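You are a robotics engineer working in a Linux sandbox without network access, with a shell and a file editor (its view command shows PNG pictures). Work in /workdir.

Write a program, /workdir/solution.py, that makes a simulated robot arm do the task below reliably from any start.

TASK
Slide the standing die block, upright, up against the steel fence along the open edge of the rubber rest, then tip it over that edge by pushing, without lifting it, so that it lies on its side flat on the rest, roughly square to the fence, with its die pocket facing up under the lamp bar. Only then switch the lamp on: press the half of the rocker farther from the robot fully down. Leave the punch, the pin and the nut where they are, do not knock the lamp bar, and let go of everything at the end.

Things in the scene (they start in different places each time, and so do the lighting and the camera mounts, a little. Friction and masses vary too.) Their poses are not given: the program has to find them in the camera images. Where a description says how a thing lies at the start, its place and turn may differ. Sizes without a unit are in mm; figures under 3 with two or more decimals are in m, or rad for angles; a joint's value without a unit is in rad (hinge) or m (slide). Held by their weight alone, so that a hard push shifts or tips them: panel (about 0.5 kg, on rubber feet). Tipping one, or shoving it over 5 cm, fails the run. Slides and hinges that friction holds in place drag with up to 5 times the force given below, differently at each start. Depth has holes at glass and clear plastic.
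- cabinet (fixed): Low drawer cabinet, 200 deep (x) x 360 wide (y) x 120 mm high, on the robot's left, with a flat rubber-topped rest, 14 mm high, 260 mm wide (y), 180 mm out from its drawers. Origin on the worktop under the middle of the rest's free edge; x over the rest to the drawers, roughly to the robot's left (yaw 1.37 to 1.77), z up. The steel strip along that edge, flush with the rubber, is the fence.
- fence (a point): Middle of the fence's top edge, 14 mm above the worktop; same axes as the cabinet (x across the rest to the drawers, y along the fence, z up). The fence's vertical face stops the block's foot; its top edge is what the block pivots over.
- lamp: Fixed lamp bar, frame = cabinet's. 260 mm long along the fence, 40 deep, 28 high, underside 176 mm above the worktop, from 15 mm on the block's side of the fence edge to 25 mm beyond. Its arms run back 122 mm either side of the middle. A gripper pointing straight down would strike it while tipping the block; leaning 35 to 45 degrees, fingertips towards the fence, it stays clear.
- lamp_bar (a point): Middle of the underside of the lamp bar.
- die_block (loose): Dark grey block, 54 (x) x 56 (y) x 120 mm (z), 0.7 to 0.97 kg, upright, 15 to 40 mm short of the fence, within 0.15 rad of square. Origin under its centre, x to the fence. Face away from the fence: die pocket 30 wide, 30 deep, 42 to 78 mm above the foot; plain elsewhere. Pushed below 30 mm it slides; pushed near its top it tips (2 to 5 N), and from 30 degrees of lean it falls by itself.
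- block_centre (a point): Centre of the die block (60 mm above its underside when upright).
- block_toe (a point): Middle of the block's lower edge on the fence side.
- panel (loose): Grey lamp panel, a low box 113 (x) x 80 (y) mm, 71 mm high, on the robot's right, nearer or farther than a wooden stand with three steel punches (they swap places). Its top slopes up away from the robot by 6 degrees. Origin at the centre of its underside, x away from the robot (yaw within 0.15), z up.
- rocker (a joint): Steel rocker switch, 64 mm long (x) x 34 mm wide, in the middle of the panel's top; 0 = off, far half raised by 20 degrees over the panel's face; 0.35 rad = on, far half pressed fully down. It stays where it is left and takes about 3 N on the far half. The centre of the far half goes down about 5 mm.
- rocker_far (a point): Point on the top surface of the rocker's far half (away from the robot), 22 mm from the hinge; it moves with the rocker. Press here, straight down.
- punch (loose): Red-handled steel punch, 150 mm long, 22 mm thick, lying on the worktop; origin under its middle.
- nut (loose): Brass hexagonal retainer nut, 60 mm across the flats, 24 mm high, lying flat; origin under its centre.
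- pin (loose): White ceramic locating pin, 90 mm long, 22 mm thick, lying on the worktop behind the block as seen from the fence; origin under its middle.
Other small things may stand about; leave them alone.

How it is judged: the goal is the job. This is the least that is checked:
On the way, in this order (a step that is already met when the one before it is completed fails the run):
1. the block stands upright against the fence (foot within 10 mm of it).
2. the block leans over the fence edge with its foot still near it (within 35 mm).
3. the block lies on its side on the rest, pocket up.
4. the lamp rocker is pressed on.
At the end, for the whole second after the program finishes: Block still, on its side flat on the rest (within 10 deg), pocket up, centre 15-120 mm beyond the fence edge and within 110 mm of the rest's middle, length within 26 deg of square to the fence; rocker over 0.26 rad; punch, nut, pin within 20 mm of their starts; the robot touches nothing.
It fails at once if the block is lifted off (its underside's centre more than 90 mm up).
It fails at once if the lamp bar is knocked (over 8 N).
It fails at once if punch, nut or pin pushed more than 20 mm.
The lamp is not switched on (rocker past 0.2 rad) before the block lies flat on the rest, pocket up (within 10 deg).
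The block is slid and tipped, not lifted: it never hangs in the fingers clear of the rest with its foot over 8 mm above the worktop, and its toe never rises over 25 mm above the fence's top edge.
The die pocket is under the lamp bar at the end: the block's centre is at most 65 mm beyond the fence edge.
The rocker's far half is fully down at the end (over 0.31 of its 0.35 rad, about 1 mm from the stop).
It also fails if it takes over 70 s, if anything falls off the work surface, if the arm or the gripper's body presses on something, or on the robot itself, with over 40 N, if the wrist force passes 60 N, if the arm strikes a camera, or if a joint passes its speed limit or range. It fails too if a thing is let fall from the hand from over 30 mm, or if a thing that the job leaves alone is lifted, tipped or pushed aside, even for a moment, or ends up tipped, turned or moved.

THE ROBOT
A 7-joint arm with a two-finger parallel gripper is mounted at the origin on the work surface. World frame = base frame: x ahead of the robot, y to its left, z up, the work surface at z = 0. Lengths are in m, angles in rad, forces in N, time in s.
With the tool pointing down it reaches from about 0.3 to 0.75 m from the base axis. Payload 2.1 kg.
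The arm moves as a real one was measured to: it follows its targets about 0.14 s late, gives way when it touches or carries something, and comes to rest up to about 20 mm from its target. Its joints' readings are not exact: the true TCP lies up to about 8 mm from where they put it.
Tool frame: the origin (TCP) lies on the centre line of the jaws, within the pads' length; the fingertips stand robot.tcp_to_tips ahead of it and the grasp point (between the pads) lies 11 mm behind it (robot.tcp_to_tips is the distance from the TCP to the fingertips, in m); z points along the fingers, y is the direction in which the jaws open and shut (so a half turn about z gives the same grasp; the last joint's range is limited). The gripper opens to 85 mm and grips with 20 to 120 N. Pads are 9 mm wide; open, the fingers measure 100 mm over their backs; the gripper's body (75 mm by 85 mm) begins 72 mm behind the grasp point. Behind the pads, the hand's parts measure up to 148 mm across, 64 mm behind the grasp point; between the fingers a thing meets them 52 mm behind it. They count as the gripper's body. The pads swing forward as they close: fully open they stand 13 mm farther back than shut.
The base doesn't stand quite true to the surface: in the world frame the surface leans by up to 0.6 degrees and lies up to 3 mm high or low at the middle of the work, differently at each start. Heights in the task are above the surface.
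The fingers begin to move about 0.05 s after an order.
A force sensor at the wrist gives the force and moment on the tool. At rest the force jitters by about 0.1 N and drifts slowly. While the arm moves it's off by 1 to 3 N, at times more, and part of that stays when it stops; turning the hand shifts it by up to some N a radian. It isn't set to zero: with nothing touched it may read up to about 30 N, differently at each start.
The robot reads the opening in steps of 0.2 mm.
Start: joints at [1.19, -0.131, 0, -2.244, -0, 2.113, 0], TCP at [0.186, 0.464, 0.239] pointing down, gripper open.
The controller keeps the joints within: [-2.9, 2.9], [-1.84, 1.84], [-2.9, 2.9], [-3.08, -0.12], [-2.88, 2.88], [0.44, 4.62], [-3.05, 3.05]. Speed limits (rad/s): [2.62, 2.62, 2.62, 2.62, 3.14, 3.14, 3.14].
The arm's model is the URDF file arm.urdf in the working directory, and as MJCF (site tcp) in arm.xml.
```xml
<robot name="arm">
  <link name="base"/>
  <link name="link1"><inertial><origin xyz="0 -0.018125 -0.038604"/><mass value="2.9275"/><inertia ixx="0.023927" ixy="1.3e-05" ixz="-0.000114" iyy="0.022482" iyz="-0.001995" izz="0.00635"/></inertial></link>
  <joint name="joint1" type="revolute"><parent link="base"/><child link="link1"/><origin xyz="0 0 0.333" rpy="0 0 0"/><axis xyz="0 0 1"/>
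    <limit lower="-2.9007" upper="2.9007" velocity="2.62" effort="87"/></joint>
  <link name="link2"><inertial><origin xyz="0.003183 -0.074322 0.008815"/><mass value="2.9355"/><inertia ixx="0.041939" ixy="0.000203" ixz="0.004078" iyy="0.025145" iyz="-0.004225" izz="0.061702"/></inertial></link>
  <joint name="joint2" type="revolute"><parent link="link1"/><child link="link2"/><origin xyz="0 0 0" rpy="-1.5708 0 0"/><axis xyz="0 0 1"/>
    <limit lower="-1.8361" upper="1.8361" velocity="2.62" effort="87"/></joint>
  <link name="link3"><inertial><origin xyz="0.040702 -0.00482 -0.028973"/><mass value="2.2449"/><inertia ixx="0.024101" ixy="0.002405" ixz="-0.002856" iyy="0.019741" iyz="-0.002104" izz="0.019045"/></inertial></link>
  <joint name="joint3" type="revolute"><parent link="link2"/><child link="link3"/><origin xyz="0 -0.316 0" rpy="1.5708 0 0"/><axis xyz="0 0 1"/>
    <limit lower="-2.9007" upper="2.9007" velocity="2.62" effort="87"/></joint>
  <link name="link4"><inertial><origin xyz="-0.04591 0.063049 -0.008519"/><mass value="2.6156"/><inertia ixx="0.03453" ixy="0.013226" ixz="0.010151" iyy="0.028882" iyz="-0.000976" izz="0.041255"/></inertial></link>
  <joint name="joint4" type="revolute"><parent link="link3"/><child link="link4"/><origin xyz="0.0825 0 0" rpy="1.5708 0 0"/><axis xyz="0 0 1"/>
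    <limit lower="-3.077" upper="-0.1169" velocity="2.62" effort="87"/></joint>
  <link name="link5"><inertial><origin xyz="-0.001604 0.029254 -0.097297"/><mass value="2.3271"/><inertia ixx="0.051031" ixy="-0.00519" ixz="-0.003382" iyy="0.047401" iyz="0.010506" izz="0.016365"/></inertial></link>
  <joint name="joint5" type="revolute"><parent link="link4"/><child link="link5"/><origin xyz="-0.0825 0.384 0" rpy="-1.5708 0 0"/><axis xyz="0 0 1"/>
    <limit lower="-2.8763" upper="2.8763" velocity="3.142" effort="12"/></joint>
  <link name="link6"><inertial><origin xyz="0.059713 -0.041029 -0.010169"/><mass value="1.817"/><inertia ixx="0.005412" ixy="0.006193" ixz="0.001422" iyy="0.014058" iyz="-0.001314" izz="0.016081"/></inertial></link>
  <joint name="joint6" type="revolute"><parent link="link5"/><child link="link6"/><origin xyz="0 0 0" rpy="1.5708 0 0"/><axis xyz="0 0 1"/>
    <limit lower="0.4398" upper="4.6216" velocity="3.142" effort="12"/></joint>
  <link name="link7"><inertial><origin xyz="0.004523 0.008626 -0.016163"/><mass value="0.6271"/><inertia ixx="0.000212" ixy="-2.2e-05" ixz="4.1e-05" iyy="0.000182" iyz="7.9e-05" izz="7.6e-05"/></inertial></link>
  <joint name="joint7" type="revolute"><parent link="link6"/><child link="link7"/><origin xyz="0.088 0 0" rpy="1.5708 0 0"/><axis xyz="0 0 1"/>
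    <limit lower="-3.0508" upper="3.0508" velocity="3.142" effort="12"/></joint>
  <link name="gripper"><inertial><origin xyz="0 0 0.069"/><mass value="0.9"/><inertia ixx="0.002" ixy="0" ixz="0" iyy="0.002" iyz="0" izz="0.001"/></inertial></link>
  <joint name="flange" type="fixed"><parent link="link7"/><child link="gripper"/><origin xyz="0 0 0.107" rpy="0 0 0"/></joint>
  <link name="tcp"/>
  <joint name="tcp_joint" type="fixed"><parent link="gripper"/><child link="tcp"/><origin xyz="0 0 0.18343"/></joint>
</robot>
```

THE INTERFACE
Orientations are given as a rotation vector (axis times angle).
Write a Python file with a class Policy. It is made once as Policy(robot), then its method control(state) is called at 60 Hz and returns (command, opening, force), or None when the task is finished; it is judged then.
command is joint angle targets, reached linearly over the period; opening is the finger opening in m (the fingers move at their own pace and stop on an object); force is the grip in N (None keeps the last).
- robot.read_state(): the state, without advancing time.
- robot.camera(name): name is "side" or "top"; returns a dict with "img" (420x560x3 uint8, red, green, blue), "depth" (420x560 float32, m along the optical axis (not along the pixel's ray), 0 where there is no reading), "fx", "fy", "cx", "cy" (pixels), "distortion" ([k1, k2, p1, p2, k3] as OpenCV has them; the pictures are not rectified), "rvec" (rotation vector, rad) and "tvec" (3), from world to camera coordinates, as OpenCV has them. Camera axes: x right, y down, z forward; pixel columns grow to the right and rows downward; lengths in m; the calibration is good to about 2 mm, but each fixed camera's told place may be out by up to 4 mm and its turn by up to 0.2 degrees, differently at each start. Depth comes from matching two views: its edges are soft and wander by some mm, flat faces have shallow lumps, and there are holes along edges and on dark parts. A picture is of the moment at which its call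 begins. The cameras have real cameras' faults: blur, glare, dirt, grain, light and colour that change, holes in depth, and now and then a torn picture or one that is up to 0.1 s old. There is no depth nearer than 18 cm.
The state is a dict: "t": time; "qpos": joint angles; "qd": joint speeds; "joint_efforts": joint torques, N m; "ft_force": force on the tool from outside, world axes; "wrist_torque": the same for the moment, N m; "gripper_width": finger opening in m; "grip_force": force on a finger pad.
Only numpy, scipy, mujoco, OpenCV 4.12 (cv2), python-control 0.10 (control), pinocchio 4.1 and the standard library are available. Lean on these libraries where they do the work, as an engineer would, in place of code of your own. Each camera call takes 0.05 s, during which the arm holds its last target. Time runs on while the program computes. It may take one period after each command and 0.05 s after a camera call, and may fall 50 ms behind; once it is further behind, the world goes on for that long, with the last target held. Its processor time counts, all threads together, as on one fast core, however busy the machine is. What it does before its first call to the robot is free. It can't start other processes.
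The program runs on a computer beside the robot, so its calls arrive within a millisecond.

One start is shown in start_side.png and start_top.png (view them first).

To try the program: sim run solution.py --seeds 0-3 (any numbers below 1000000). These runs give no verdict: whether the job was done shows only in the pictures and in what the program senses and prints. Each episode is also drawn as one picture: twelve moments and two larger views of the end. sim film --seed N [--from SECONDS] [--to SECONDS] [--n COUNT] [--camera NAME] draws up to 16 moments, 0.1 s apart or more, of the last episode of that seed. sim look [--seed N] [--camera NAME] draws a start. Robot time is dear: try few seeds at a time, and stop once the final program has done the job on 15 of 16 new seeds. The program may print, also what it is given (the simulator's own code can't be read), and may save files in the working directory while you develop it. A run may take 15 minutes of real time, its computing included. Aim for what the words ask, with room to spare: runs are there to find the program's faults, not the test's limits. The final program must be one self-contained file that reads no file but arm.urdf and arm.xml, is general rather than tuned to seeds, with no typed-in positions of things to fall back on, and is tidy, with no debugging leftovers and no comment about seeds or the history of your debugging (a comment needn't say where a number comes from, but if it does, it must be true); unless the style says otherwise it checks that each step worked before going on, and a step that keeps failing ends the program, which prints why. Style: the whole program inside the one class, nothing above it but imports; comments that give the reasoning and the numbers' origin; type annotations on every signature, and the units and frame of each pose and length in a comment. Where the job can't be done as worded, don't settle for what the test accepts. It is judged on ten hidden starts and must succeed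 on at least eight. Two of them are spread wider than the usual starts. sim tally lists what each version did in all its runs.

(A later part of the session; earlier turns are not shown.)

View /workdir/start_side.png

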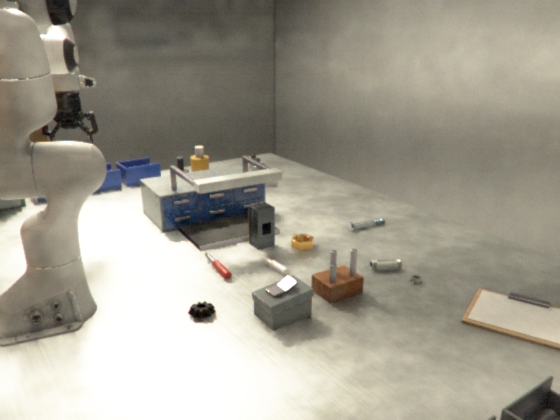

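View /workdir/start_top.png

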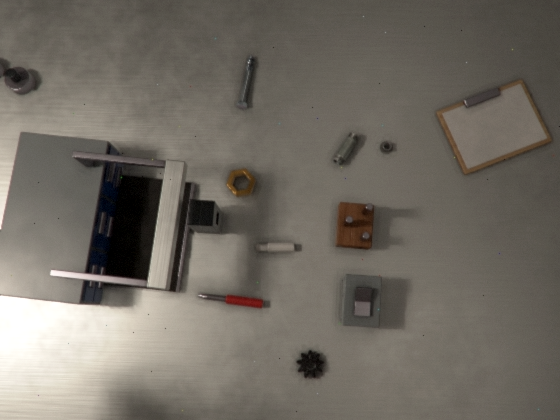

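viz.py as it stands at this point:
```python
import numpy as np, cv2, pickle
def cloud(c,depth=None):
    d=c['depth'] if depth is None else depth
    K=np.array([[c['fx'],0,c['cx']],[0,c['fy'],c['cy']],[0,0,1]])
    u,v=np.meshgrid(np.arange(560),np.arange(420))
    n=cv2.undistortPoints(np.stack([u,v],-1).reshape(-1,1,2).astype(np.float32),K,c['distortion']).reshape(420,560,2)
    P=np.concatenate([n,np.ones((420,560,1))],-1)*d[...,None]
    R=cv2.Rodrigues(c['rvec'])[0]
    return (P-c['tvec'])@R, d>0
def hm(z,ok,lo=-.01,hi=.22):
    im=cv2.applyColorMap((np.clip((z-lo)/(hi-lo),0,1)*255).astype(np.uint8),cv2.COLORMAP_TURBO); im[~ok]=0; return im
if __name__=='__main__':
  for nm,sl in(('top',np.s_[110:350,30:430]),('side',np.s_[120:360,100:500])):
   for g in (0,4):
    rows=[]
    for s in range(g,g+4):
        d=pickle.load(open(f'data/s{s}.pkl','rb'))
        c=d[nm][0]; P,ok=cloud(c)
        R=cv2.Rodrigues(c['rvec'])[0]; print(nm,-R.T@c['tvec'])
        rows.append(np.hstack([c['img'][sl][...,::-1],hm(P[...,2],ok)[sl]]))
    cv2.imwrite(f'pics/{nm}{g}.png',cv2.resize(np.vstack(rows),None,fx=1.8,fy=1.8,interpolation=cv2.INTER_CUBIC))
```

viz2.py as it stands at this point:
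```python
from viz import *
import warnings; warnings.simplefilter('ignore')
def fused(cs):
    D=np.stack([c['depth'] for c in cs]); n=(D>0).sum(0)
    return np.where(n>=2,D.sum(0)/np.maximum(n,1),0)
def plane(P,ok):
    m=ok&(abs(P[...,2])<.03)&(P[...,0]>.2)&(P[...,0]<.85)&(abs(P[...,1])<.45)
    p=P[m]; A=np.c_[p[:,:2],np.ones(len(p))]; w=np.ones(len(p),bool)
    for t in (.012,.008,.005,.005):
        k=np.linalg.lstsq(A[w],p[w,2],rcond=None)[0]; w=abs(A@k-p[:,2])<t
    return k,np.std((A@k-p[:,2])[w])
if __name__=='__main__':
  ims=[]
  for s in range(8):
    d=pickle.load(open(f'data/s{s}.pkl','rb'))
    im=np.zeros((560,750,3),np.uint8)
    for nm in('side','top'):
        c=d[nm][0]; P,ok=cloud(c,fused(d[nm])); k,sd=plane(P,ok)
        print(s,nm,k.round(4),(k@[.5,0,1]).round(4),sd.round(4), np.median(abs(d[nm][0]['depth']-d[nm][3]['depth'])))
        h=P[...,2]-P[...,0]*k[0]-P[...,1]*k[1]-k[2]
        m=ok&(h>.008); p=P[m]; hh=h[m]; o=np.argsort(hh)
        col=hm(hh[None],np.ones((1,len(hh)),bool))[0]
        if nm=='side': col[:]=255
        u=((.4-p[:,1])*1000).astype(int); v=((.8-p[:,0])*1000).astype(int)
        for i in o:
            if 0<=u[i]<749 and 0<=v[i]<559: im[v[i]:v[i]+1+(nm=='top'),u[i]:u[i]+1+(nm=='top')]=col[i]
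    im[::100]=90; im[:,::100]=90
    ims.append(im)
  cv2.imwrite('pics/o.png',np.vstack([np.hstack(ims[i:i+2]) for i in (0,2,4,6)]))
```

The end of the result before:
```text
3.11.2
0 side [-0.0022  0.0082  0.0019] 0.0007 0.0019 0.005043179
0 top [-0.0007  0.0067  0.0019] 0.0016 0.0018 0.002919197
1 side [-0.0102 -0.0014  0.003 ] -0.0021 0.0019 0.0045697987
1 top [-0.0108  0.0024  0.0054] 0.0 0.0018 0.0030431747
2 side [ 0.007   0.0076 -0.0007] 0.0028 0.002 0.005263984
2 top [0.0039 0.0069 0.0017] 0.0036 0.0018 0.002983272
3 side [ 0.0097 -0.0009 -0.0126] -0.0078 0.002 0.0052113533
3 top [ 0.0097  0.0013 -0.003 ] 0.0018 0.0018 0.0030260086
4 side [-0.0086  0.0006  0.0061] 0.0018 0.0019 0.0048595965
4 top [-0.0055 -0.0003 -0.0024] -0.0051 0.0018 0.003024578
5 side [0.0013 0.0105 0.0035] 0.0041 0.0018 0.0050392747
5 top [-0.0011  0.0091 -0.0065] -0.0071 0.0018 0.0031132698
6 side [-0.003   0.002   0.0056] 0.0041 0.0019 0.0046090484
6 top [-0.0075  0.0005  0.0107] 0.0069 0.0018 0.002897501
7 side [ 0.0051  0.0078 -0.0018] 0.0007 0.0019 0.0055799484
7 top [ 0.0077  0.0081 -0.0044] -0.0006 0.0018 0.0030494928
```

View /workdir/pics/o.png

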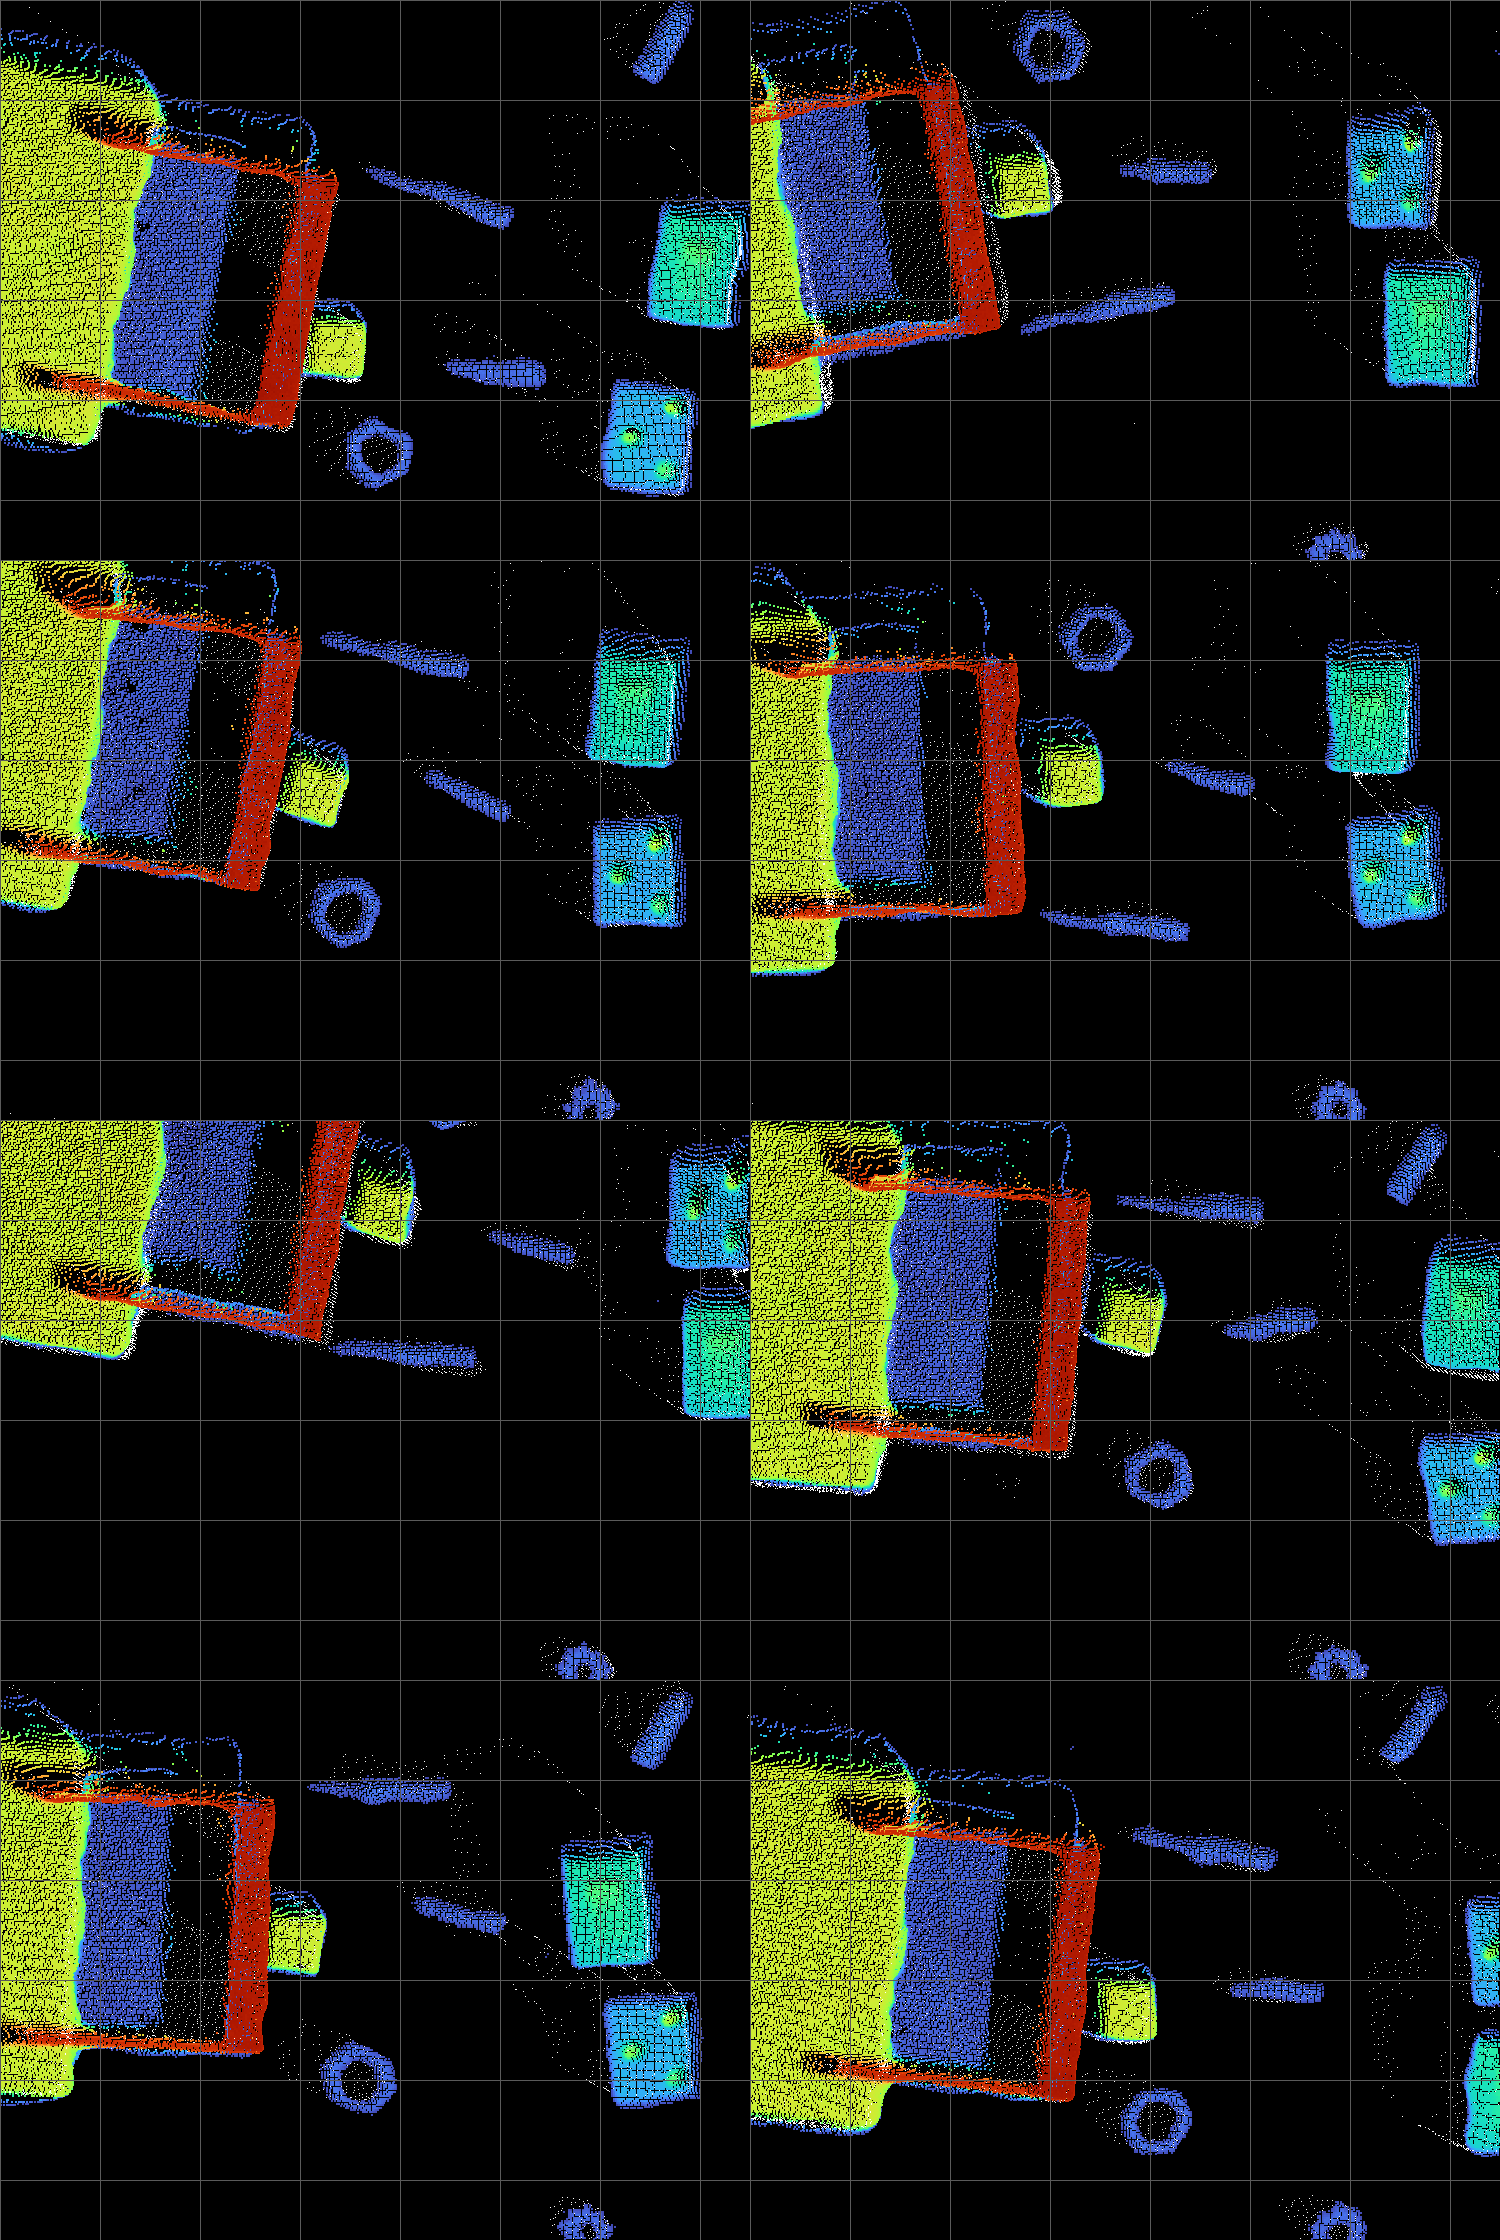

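```bash
cd /workdir; cat > viz3.py <<'E'
from viz2 import *
import matplotlib; matplotlib.use('Agg'); import matplotlib.pyplot as plt
fig,ax=plt.subplots(4,4,figsize=(18,16))
for i,s in enumerate((0,2,4,5)):
    d=pickle.load(open(f'data/s{s}.pkl','rb'))
    c=d['top'][0]; P,ok=cloud(c,fused(d['top'])); k,sd=plane(P,ok)
    h=P[...,2]-P[...,0]*k[0]-P[...,1]*k[1]-k[2]; h[~ok]=np.nan
    img=np.mean([c['img'] for c in d['top']],0)/255
    from scipy import ndimage as N
    for j,(m,lv) in enumerate((((h>.055)&(h<.1)&(P[...,1]<-.1),(.03,.05,.06,.07,.075,.08,.085)),((h>.1)&(h<.14)&(P[...,1]>-.1)&(P[...,1]<.14),(.06,.09,.105,.115)))):
        m=N.binary_opening(m,iterations=3);L,n=N.label(m); l=np.argmax(np.bincount(L.ravel())[1:])+1
        v,u=map(int,N.center_of_mass(L==l)); sl=np.s_[v-36:v+36,u-36:u+36]
        ax[i,2*j].imshow((img[sl]/img[sl].max())**.7); ax[i,2*j].contour(h[sl],lv[:3],linewidths=.6,colors='r')
        plt.colorbar(ax[i,2*j+1].imshow(h[sl],cmap='turbo',vmin=(.05,0.09)[j],vmax=(.095,.13)[j]))
plt.tight_layout(); plt.savefig('pics/o.png',dpi=90)
E
python viz3.py
```

View /workdir/pics/o.png

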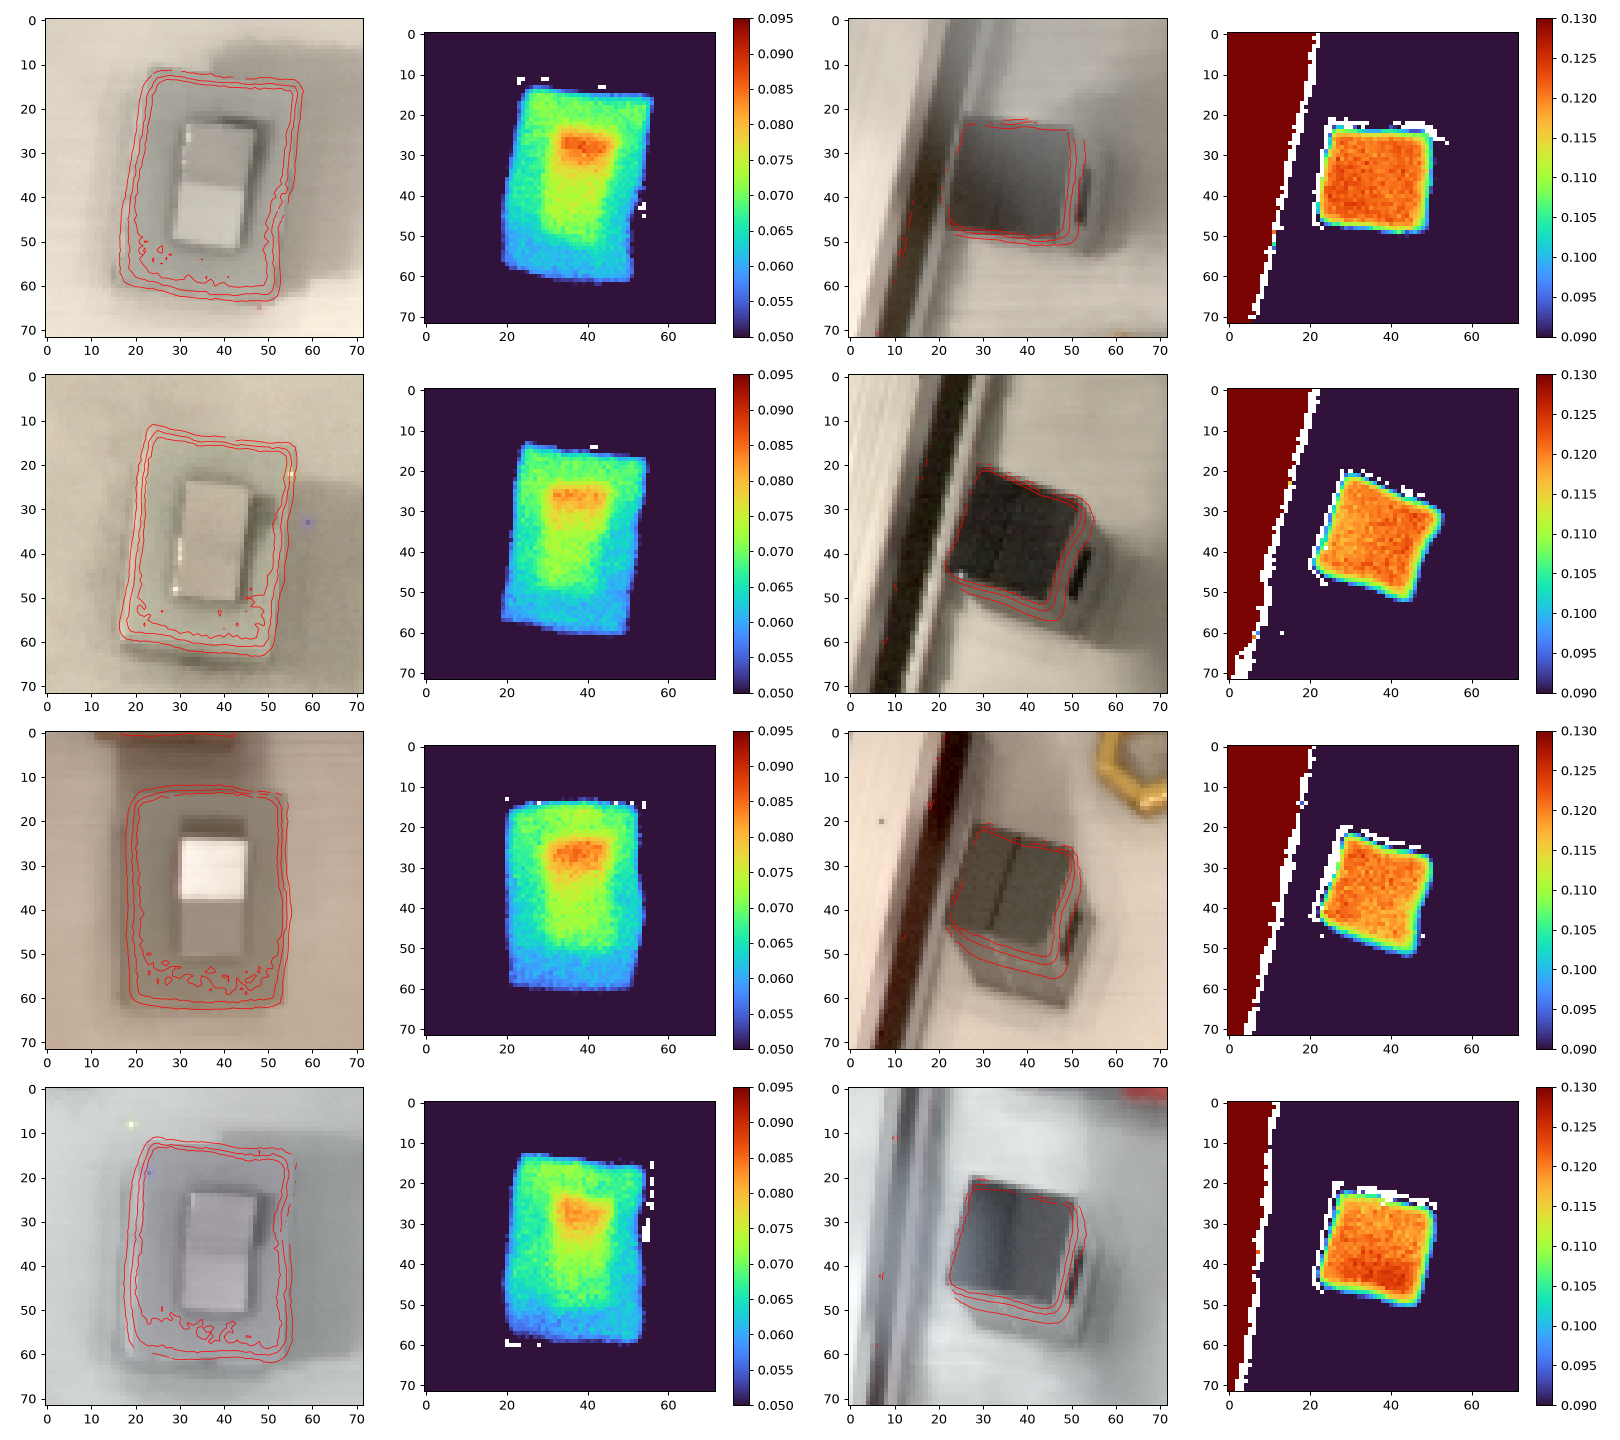

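```bash
cd /workdir; cat > kin.py <<'E'
import numpy as np, pinocchio as pin
m=pin.buildModelFromUrdf('arm.urdf'); D=m.createData(); F=m.getFrameId('tcp')
Q0=np.array([1.19,-0.131,0,-2.244,0,2.113,0])
def fk(q):
    J=pin.computeFrameJacobian(m,D,q,F,pin.LOCAL_WORLD_ALIGNED); pin.framesForwardKinematics(m,D,q)
    return D.oMf[F].translation.copy(),D.oMf[F].rotation.copy(),J
mid=np.array([0,0,0,-2,0,2.2,0.])
def ik(q,p,R,n=200):
    q=q.copy()
    for i in range(n):
        p0,R0,J=fk(q); e=np.r_[p-p0,pin.log3(R@R0.T)]
        Ji=J.T@np.linalg.inv(J@J.T+1e-4*np.eye(6))
        d=Ji@e+(np.eye(7)-Ji@J)@(mid-q)*.05*np.array([1,1,1,1,1,1,1]); q+=d*min(1,.1/abs(d).max())
    return q,np.linalg.norm(e)
def lean(yaw,a,s=1):
    f=np.array([np.cos(yaw),np.sin(yaw),0]); z=f*np.sin(a)-np.array([0,0,np.cos(a)]); y=s*np.array([f[1],-f[0],0])
    return np.c_[np.cross(y,z),y,z]
if __name__=='__main__':
    np.set_printoptions(precision=2,suppress=True,linewidth=150)
    print(fk(Q0)[:2])
    for s in(1,-1):
      for x in (.38,.45,.6,.7,.78):
        for yaw in (1.3,1.85):
          for z,a,y in ((.01,.7,0),(.11,.85,.1)):
            q,e=ik(Q0,np.array([x,y,z]),lean(yaw,a,s)); print(s,x,yaw,z,q,round(e,4),np.linalg.svd(fk(q)[2])[1][-1].round(3))
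E
python kin.py
```

```text
(array([0.19, 0.46, 0.24]), array([[ 0.37,  0.93, -0.  ],
       [ 0.93, -0.37,  0.  ],
       [-0.  , -0.  , -1.  ]]))
1 0.38 1.3 0.01 [ 1.17 -1.09 -2.   -2.7  -0.87  2.62 -1.3 ] 0.0001 0.149
1 0.38 1.3 0.11 [ 1.12 -0.96 -1.66 -2.9  -0.34  2.76 -1.44] 0.0001 0.127
1 0.38 1.85 0.01 [ 1.37 -1.23 -1.9  -2.41 -0.78  2.11 -1.67] 0.0 0.211
1 0.38 1.85 0.11 [ 1.41 -1.14 -1.72 -2.51 -0.45  2.17 -1.64] 0.0001 0.197
1 0.45 1.3 0.01 [ 1.35 -1.19 -1.99 -2.5  -0.88  2.57 -1.21] 0.0001 0.19
1 0.45 1.3 0.11 [ 1.36 -1.05 -1.76 -2.68 -0.49  2.73 -1.28] 0.0001 0.166
1 0.45 1.85 0.01 [ 1.54 -1.33 -1.89 -2.19 -0.78  2.04 -1.64] 0.0 0.207
1 0.45 1.85 0.11 [ 1.6  -1.26 -1.75 -2.28 -0.52  2.09 -1.57] 0.0 0.207
1 0.6 1.3 0.01 [ 1.71 -1.39 -1.93 -2.02 -0.86  2.4  -1.16] 0.0 0.194
1 0.6 1.3 0.11 [ 1.75 -1.28 -1.83 -2.17 -0.65  2.54 -1.13] 0.0 0.202
1 0.6 1.85 0.01 [-0.71  0.87  0.57 -1.65  0.19  2.05 -2.21] 0.0 0.148
1 0.6 1.85 0.11 [-0.63  0.71  0.58 -1.69  0.44  1.93 -2.18] 0.0 0.153
1 0.7 1.3 0.01 [-0.79  0.96  0.7  -1.66  0.23  2.44 -1.8 ] 0.0 0.149
1 0.7 1.3 0.11 [-0.7   0.74  0.71 -1.78  0.59  2.41 -1.9 ] 0.0 0.154
1 0.7 1.85 0.01 [-0.49  1.18  0.48 -1.    0.17  1.78 -2.12] 0.0001 0.073
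1 0.7 1.85 0.11 [-0.46  1.06  0.57 -1.09  0.3   1.72 -2.02] 0.0001 0.084
1 0.78 1.3 0.01 [-0.55  1.13  0.56 -1.2   0.25  2.24 -1.75] 0.0 0.099
1 0.78 1.3 0.11 [-0.57  0.97  0.68 -1.39  0.4   2.29 -1.73] 0.0 0.12
1 0.78 1.85 0.01 [-0.35  1.5   0.59 -0.39  0.02  1.52 -2.03] 0.0506 0.011
1 0.78 1.85 0.11 [-0.3   1.42  0.75 -0.41  0.04  1.45 -1.88] 0.0454 0.009
-1 0.38 1.3 0.01 [-0.22  0.19 -0.12 -2.66  1.2   2.35  0.42] 0.0 0.169
-1 0.38 1.3 0.11 [-0.06 -0.14 -0.12 -2.8   1.25  2.25  0.63] 0.0 0.154
-1 0.38 1.85 0.01 [-0.24  0.32 -0.09 -2.42  0.72  2.15  0.38] 0.0 0.219
-1 0.38 1.85 0.11 [-0.12  0.1  -0.07 -2.47  0.81  1.95  0.54] 0.0 0.218
-1 0.45 1.3 0.01 [-0.23  0.31 -0.06 -2.47  1.16  2.34  0.53] 0.0 0.206
-1 0.45 1.3 0.11 [-0.08  0.03 -0.06 -2.59  1.25  2.24  0.68] 0.0 0.196
-1 0.45 1.85 0.01 [-0.25  0.45 -0.05 -2.2   0.7   2.09  0.47] 0.0 0.208
-1 0.45 1.85 0.11 [-0.15  0.26 -0.02 -2.24  0.81  1.91  0.6 ] 0.0 0.213
-1 0.6 1.3 0.01 [-0.27  0.58  0.04 -2.    1.01  2.31  0.8 ] 0.0 0.193
-1 0.6 1.3 0.11 [-0.17  0.37  0.06 -2.12  1.16  2.22  0.86] 0.0 0.206
-1 0.6 1.85 0.01 [-0.27  0.77  0.04 -1.62  0.61  1.93  0.69] 0.0 0.154
-1 0.6 1.85 0.11 [-0.22  0.63  0.09 -1.67  0.73  1.8   0.8 ] 0.0 0.161
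-1 0.7 1.3 0.01 [-0.28  0.8   0.09 -1.61  0.86  2.24  1.01] 0.0 0.155
-1 0.7 1.3 0.11 [-0.22  0.61  0.14 -1.74  1.02  2.2   1.04] 0.0 0.17
-1 0.7 1.85 0.01 [-0.29  1.13  0.12 -0.99  0.5   1.72  0.89] 0.0001 0.074
-1 0.7 1.85 0.11 [-0.25  0.99  0.18 -1.07  0.62  1.64  1.  ] 0.0001 0.086
-1 0.78 1.3 0.01 [-0.28  1.05  0.13 -1.17  0.71  2.13  1.21] 0.0001 0.1
-1 0.78 1.3 0.11 [-0.23  0.85  0.19 -1.35  0.87  2.14  1.21] 0.0 0.124
-1 0.78 1.85 0.01 [-0.37  1.45  0.57 -0.48  0.04  1.56  1.1 ] 0.051 0.002
-1 0.78 1.85 0.11 [-0.33  1.38  0.73 -0.5   0.07  1.5   1.25] 0.0454 0.005
```

```bash
cd /workdir; cat kin.py | sed '/^if __name__/,$d' > idt.py; cat >> idt.py <<'E'
import pickle
class Policy:
    def __init__(s,r): s.r=r; s.log=[]; s.g=s.run(); s.pics=[]
    def control(s,st):
        s.st=st
        q=next(s.g,None)
        if q is None:
            pickle.dump((s.log,s.pics),open('data/id.pkl','wb')); return None
        s.log.append((st,q.copy())); return q,s.w,40
    def jm(s,q,T):
        q0=s.q; n=int(T*60)
        for i in range(1,n+1):
            u=i/n; s.q=q0+(q-q0)*(10*u**3-15*u**4+6*u**5); yield s.q
    def line(s,d,T):
        p,R,_=fk(s.q); n=int(T*60)
        for i in range(1,n+1):
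            q=s.q
            p0,R0,J=fk(q); e=np.r_[p+np.array(d)*i/n-p0,pin.log3(R@R0.T)]
            s.q=q+np.linalg.pinv(J)@e; yield s.q
    def hold(s,T):
        for i in range(int(T*60)): yield s.q
    def run(s):
        s.q=s.st['qpos'].copy(); s.w=0.02
        yield from s.line([0,0,.15],1.2)
        q,_=ik(Q0,np.array([.52,-.03,.3]),lean(1.57,.75,-1))
        yield from s.jm(q,2.2); yield from s.hold(.7)
        yield from s.line([0,0,-.1],1); yield from s.hold(.7)
        s.pics.append([s.r.camera(n) for n in('top','side')])
        for d in ([0,.04,0],[0,-.04,0],[0,0,-.04],[0,0,.04],[.04,0,0],[-.04,0,0]):
            yield from s.line(d,1.5); yield from s.hold(.5)
E
sim run idt.py --seeds 0; cat > p1.py <<'E'
from kin import *
import pickle,matplotlib; matplotlib.use('Agg'); import matplotlib.pyplot as plt, cv2
L,pics=pickle.load(open('data/id.pkl','rb'))
t=np.array([s['t'] for s,_ in L]); q=np.array([s['qpos'] for s,_ in L]); c=np.array([c for _,c in L]); qd=np.array([s['qd'] for s,_ in L])
tau=np.array([s['joint_efforts']-pin.computeGeneralizedGravity(m,D,s['qpos']) for s,_ in L]); f=np.array([s['ft_force'] for s,_ in L])
p=np.array([fk(x)[0] for x in q]); pc=np.array([fk(x)[0] for x in c])
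fig,ax=plt.subplots(5,1,figsize=(16,16),sharex=True)
ax[0].plot(t,(pc-p)*1000); ax[0].set_ylim(-25,25); ax[1].plot(t,c-q);ax[1].set_ylim(-.05,.05); ax[2].plot(t,tau); ax[2].set_ylim(-4,4); ax[3].plot(t,f-f[0]); ax[4].plot(t,p-p[-1]);ax[4].plot(t,pc-p[-1],'--'); ax[4].set_ylim(-.06,.06)
ax[1].legend(list('1234567'))
for a in ax:a.grid()
plt.tight_layout();plt.savefig('pics/o.png',dpi=90)
cv2.imwrite('pics/o2.png',cv2.resize(np.hstack([x['img'][50:370,100:500,::-1] for x in pics[0]]),None,fx=2,fy=2,interpolation=cv2.INTER_CUBIC))
E
python p1.py
```

View /workdir/pics/o.png

View /workdir/pics/o2.png

```text
seed 0: ran (19.2 s)
  peaks (forces smoothed over 0.04 s; joint_speed as a share of its limit): {'wrist_N': 1.6, 'joint_speed': 0.46}
seed 0 drawn, picture: /workdir/pics/film_9_0.png
1 run
```

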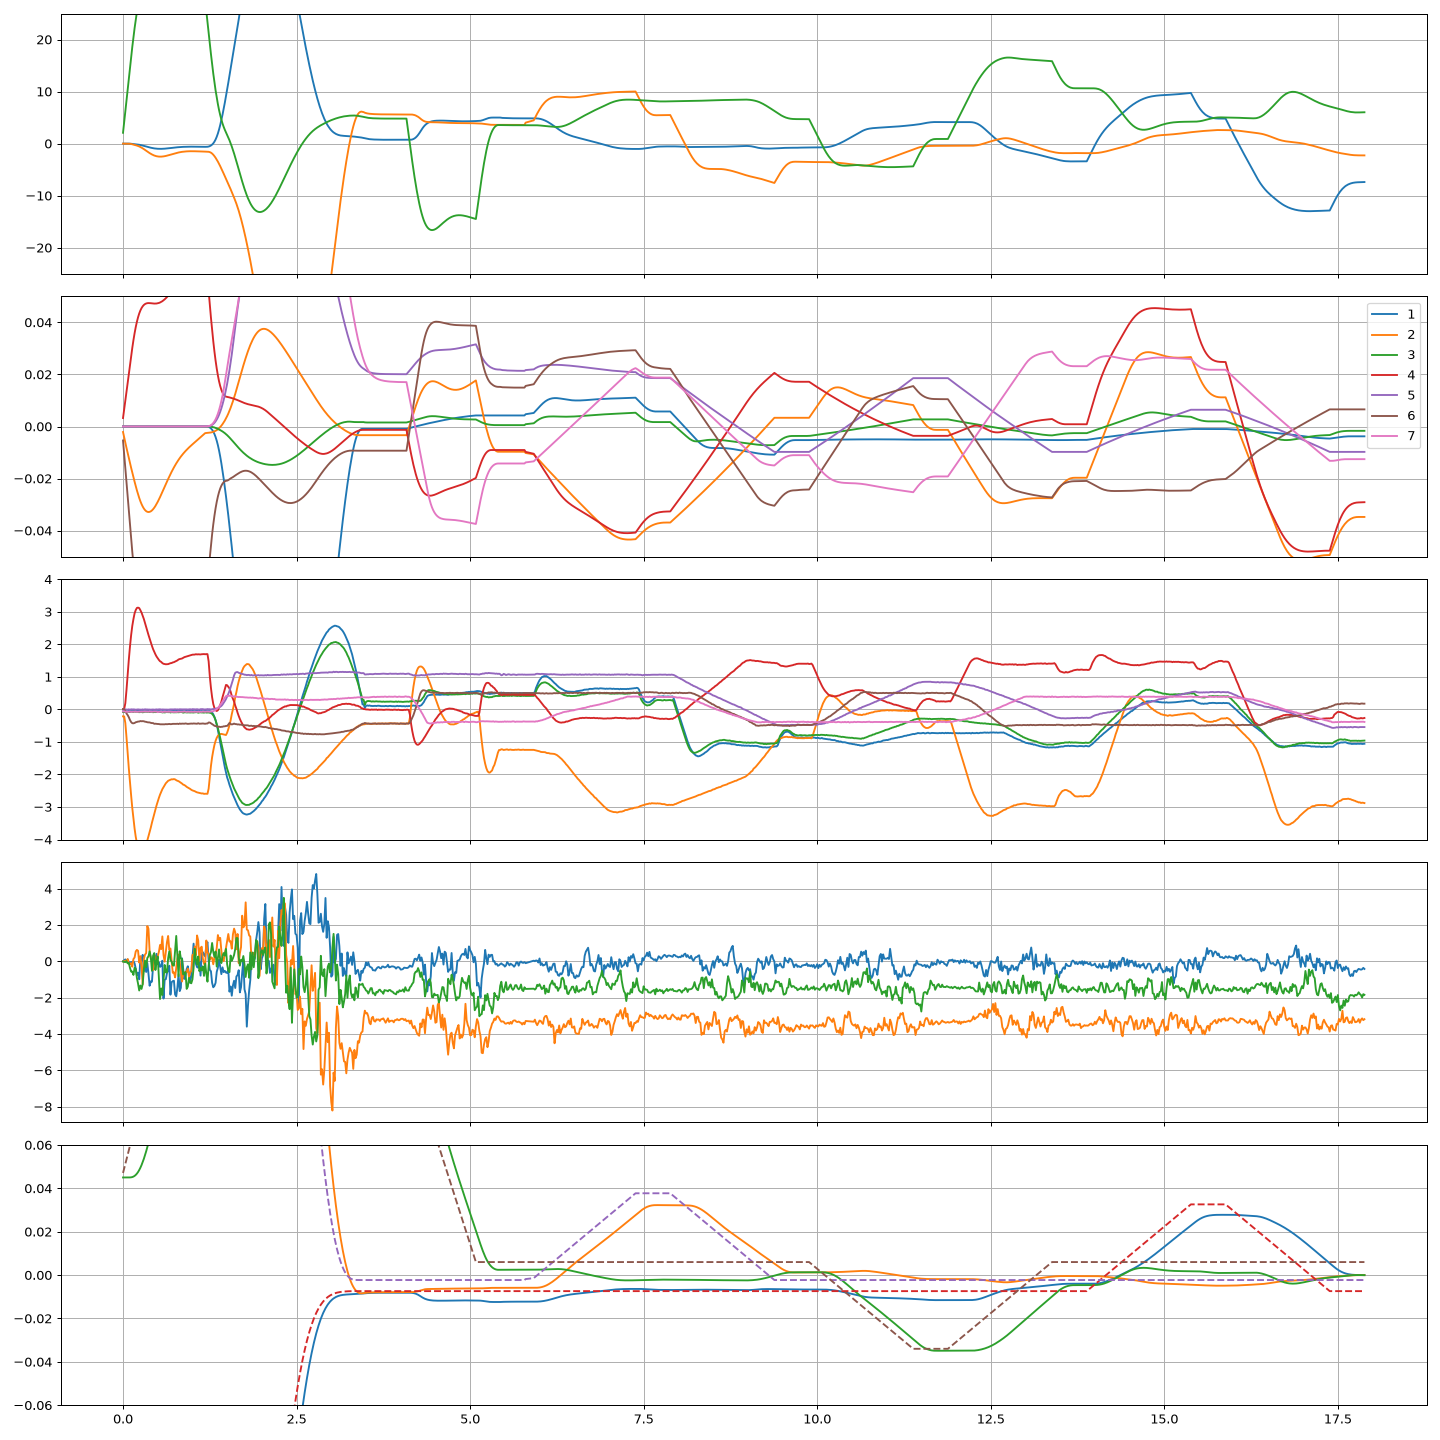

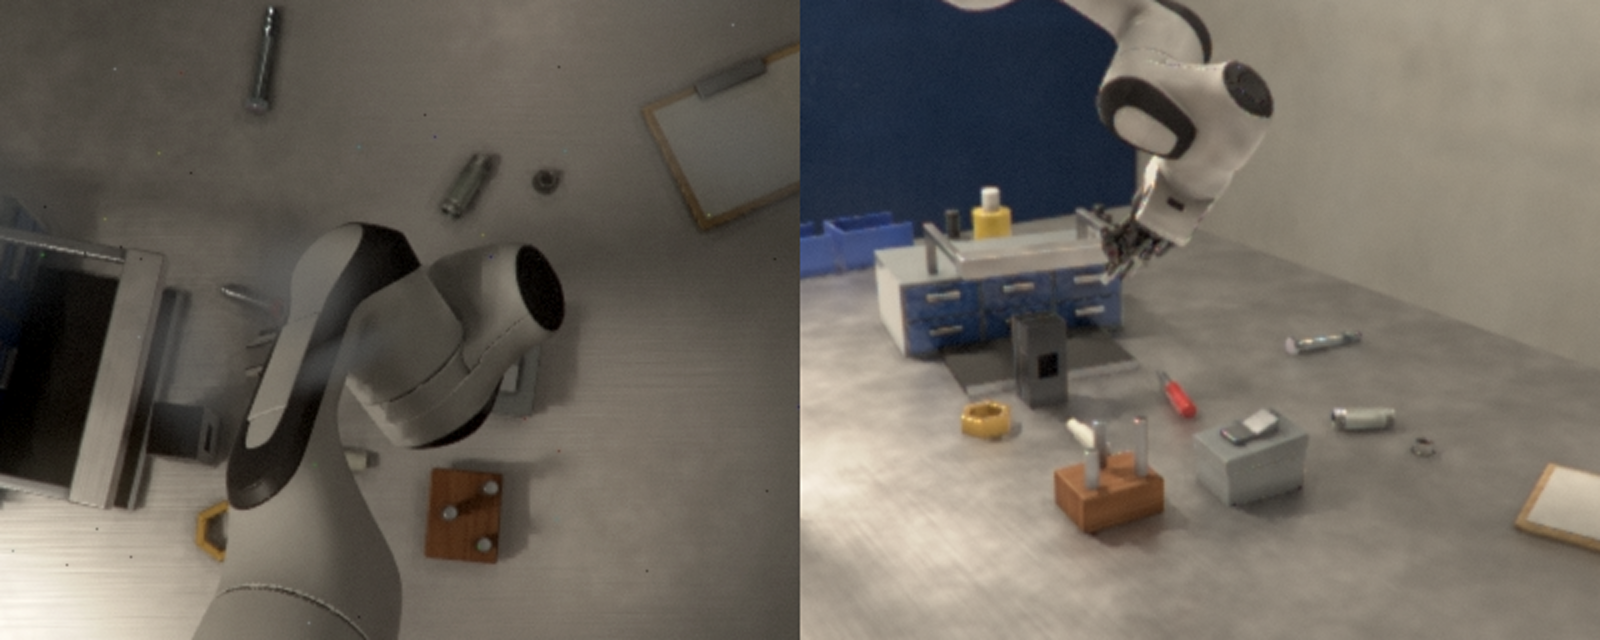

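View /workdir/pics/film_9_0.png

```bash
cd /workdir; cat > p2.py <<'E'
exec(open('p1.py').read().split('fig,ax')[0])
np.set_printoptions(precision=2,suppress=True,linewidth=150)
for dl in (0,1,2,3):
  A=[];b=[]
  for i in range(10,len(t)):
    if 5.7<t[i]<6: continue
    J=fk(q[i])[2]; e=c[i-1-dl]-q[i]
    A.append(np.c_[np.diag(e),J[:3].T@J[:3]@e,J[3:].T@J[3:]@e,-np.diag(qd[i]),-J[:3].T@J[:3]@qd[i],-J[3:].T@J[3:]@qd[i],np.eye(7)]); b.append(tau[i])
  A=np.vstack(A);b=np.hstack(b);k=np.linalg.lstsq(A,b,rcond=None)[0]; print(dl,k,np.std(A@k-b))
E
python p2.py
```

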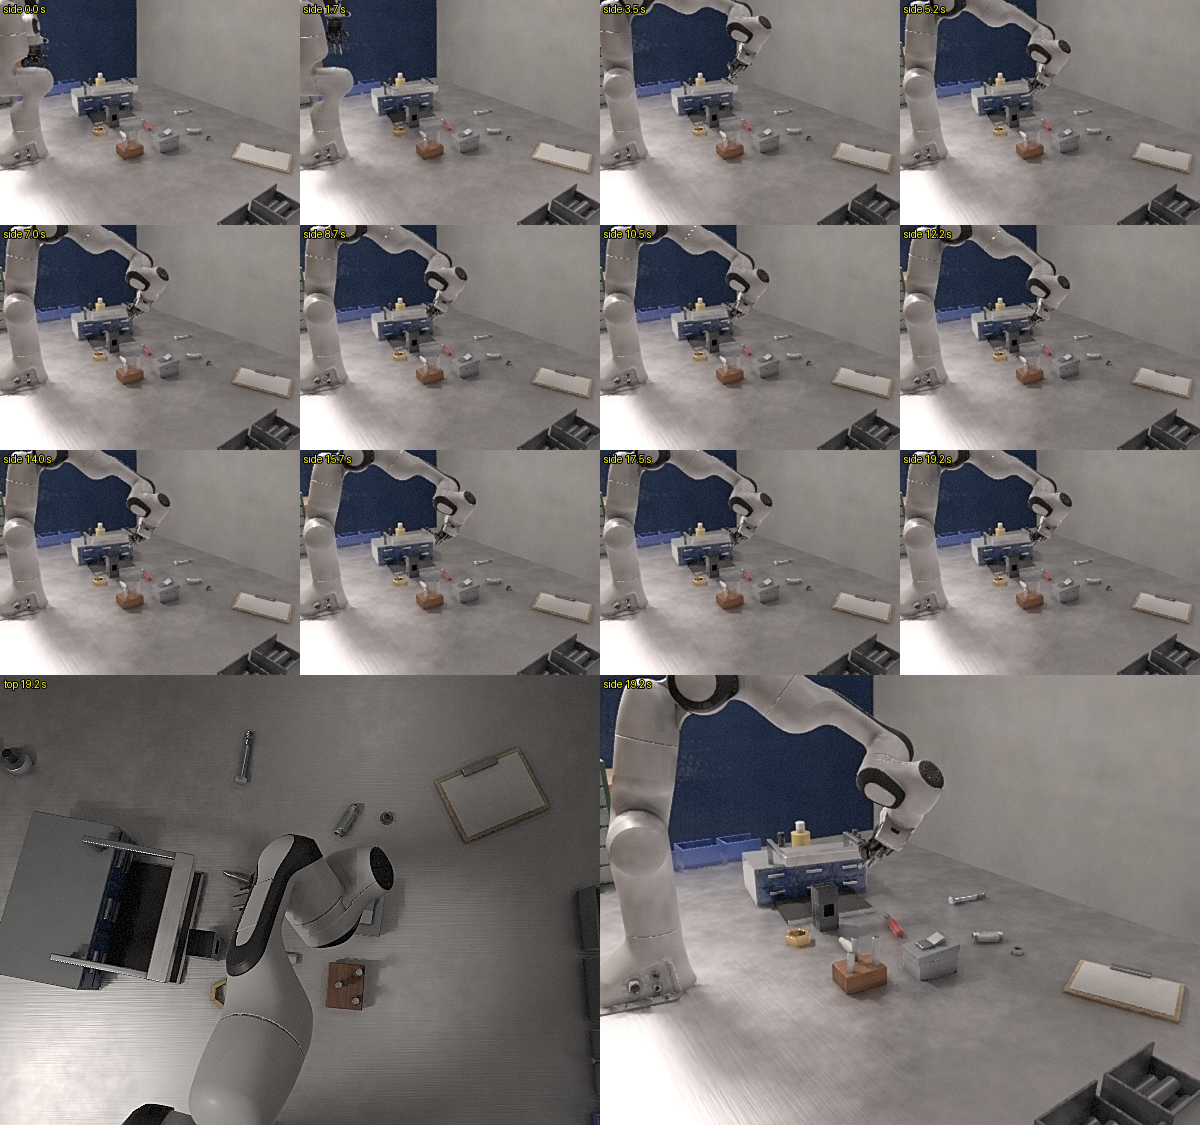

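```text
0 [ 61.5   48.45 130.25  26.52  28.32  22.64  13.09 253.59  10.98   9.28   7.7   13.43   5.16   1.31   2.43   1.71  22.38   1.77  -0.32  -0.18  -0.35
   0.09  -0.12   0.1   -0.04] 0.19556892609497772
1 [ 74.35  48.29 133.86  27.43  24.94  21.32  10.74 268.32  13.94   9.73   7.27  10.88   5.02   0.38   1.88   1.06  20.02   2.    -0.29  -0.12  -0.35
   0.06  -0.14   0.09  -0.04] 0.19710271746492064
2 [ 87.89  48.19 137.41  27.99  21.99  20.11   8.53 280.76  16.45   9.79   6.77   7.94   4.72  -0.36   1.38   0.5   17.12   2.07  -0.27  -0.07  -0.35
   0.03  -0.16   0.09  -0.03] 0.20924653987654493
3 [ 99.68  48.27 140.61  28.06  19.87  19.27   6.81 289.94  18.13   9.24   6.2    4.73   4.24  -0.86   0.96   0.1   13.74   1.98  -0.25  -0.03  -0.35
   0.    -0.17   0.09  -0.03] 0.23135162931618927
```

```bash
cd /workdir; cat > p3.py <<'E'
exec(open('p1.py').read().split('fig,ax')[0])
from viz2 import *
i=np.argmax(np.diff(t)); p,R,_=fk(q[i])
fig,ax=plt.subplots(1,3,figsize=(18,9))
for cam in pics[0]:
    P,ok=cloud(cam); X=(P[ok]-p)@R; col=cam['img'][ok]/255; mm=(abs(X[:,0])<.13)&(abs(X[:,1])<.13)&(X[:,2]<.03)&(X[:,2]>-.4)&(P[ok][:,2]>.14)
    X=X[mm];col=col[mm]
    ax[0].scatter(X[:,0],X[:,2],c=col*.8,s=5);ax[1].scatter(X[:,1],X[:,2],c=col*.8,s=5)
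    mm=(X[:,2]>-.235); ax[2].scatter(X[mm,0],X[mm,1],c=X[mm,2],s=5)
for a in ax:a.grid();a.set_aspect(1)
plt.tight_layout();plt.savefig('pics/o.png',dpi=80)
for s in range(8):
    d=pickle.load(open(f'data/s{s}.pkl','rb'))
    c=d['side'][0]; P,ok=cloud(c,fused(d['side'])); k,sd=plane(P,ok)
    h=P[...,2]-P[...,0]*k[0]-P[...,1]*k[1]-k[2]
    mm=ok&(P[...,1]<-.12)&(P[...,1]>-.4)&(P[...,0]>.3)&(P[...,0]<.8); print(np.sort(h[mm])[-5:], P[mm&(h>.095)][:,1].max())
E
python p3.py
```

View /workdir/pics/o.png

```text
[0.10622632 0.10636419 0.1067601  0.1068434  0.10790368] -0.22050925584552708
[0.10425801 0.10631966 0.10645642 0.10667413 0.1077083 ] -0.24827627495092314
[0.10708605 0.10720247 0.10732705 0.10746443 0.10773553] -0.2058201575023011
[0.11136528 0.11228266 0.11266544 0.11282582 0.11332665] -0.2091536707890324
[0.10732461 0.1078766  0.10870171 0.10875304 0.10993236] -0.3129241276634088
[0.10618709 0.10632187 0.10672279 0.10678517 0.10756576] -0.28611202351264453
[0.10776403 0.10951489 0.10961783 0.10983745 0.10988378] -0.22893267848449045
[0.10804244 0.10895548 0.10899636 0.11031735 0.11204497] -0.3257681839917752
```

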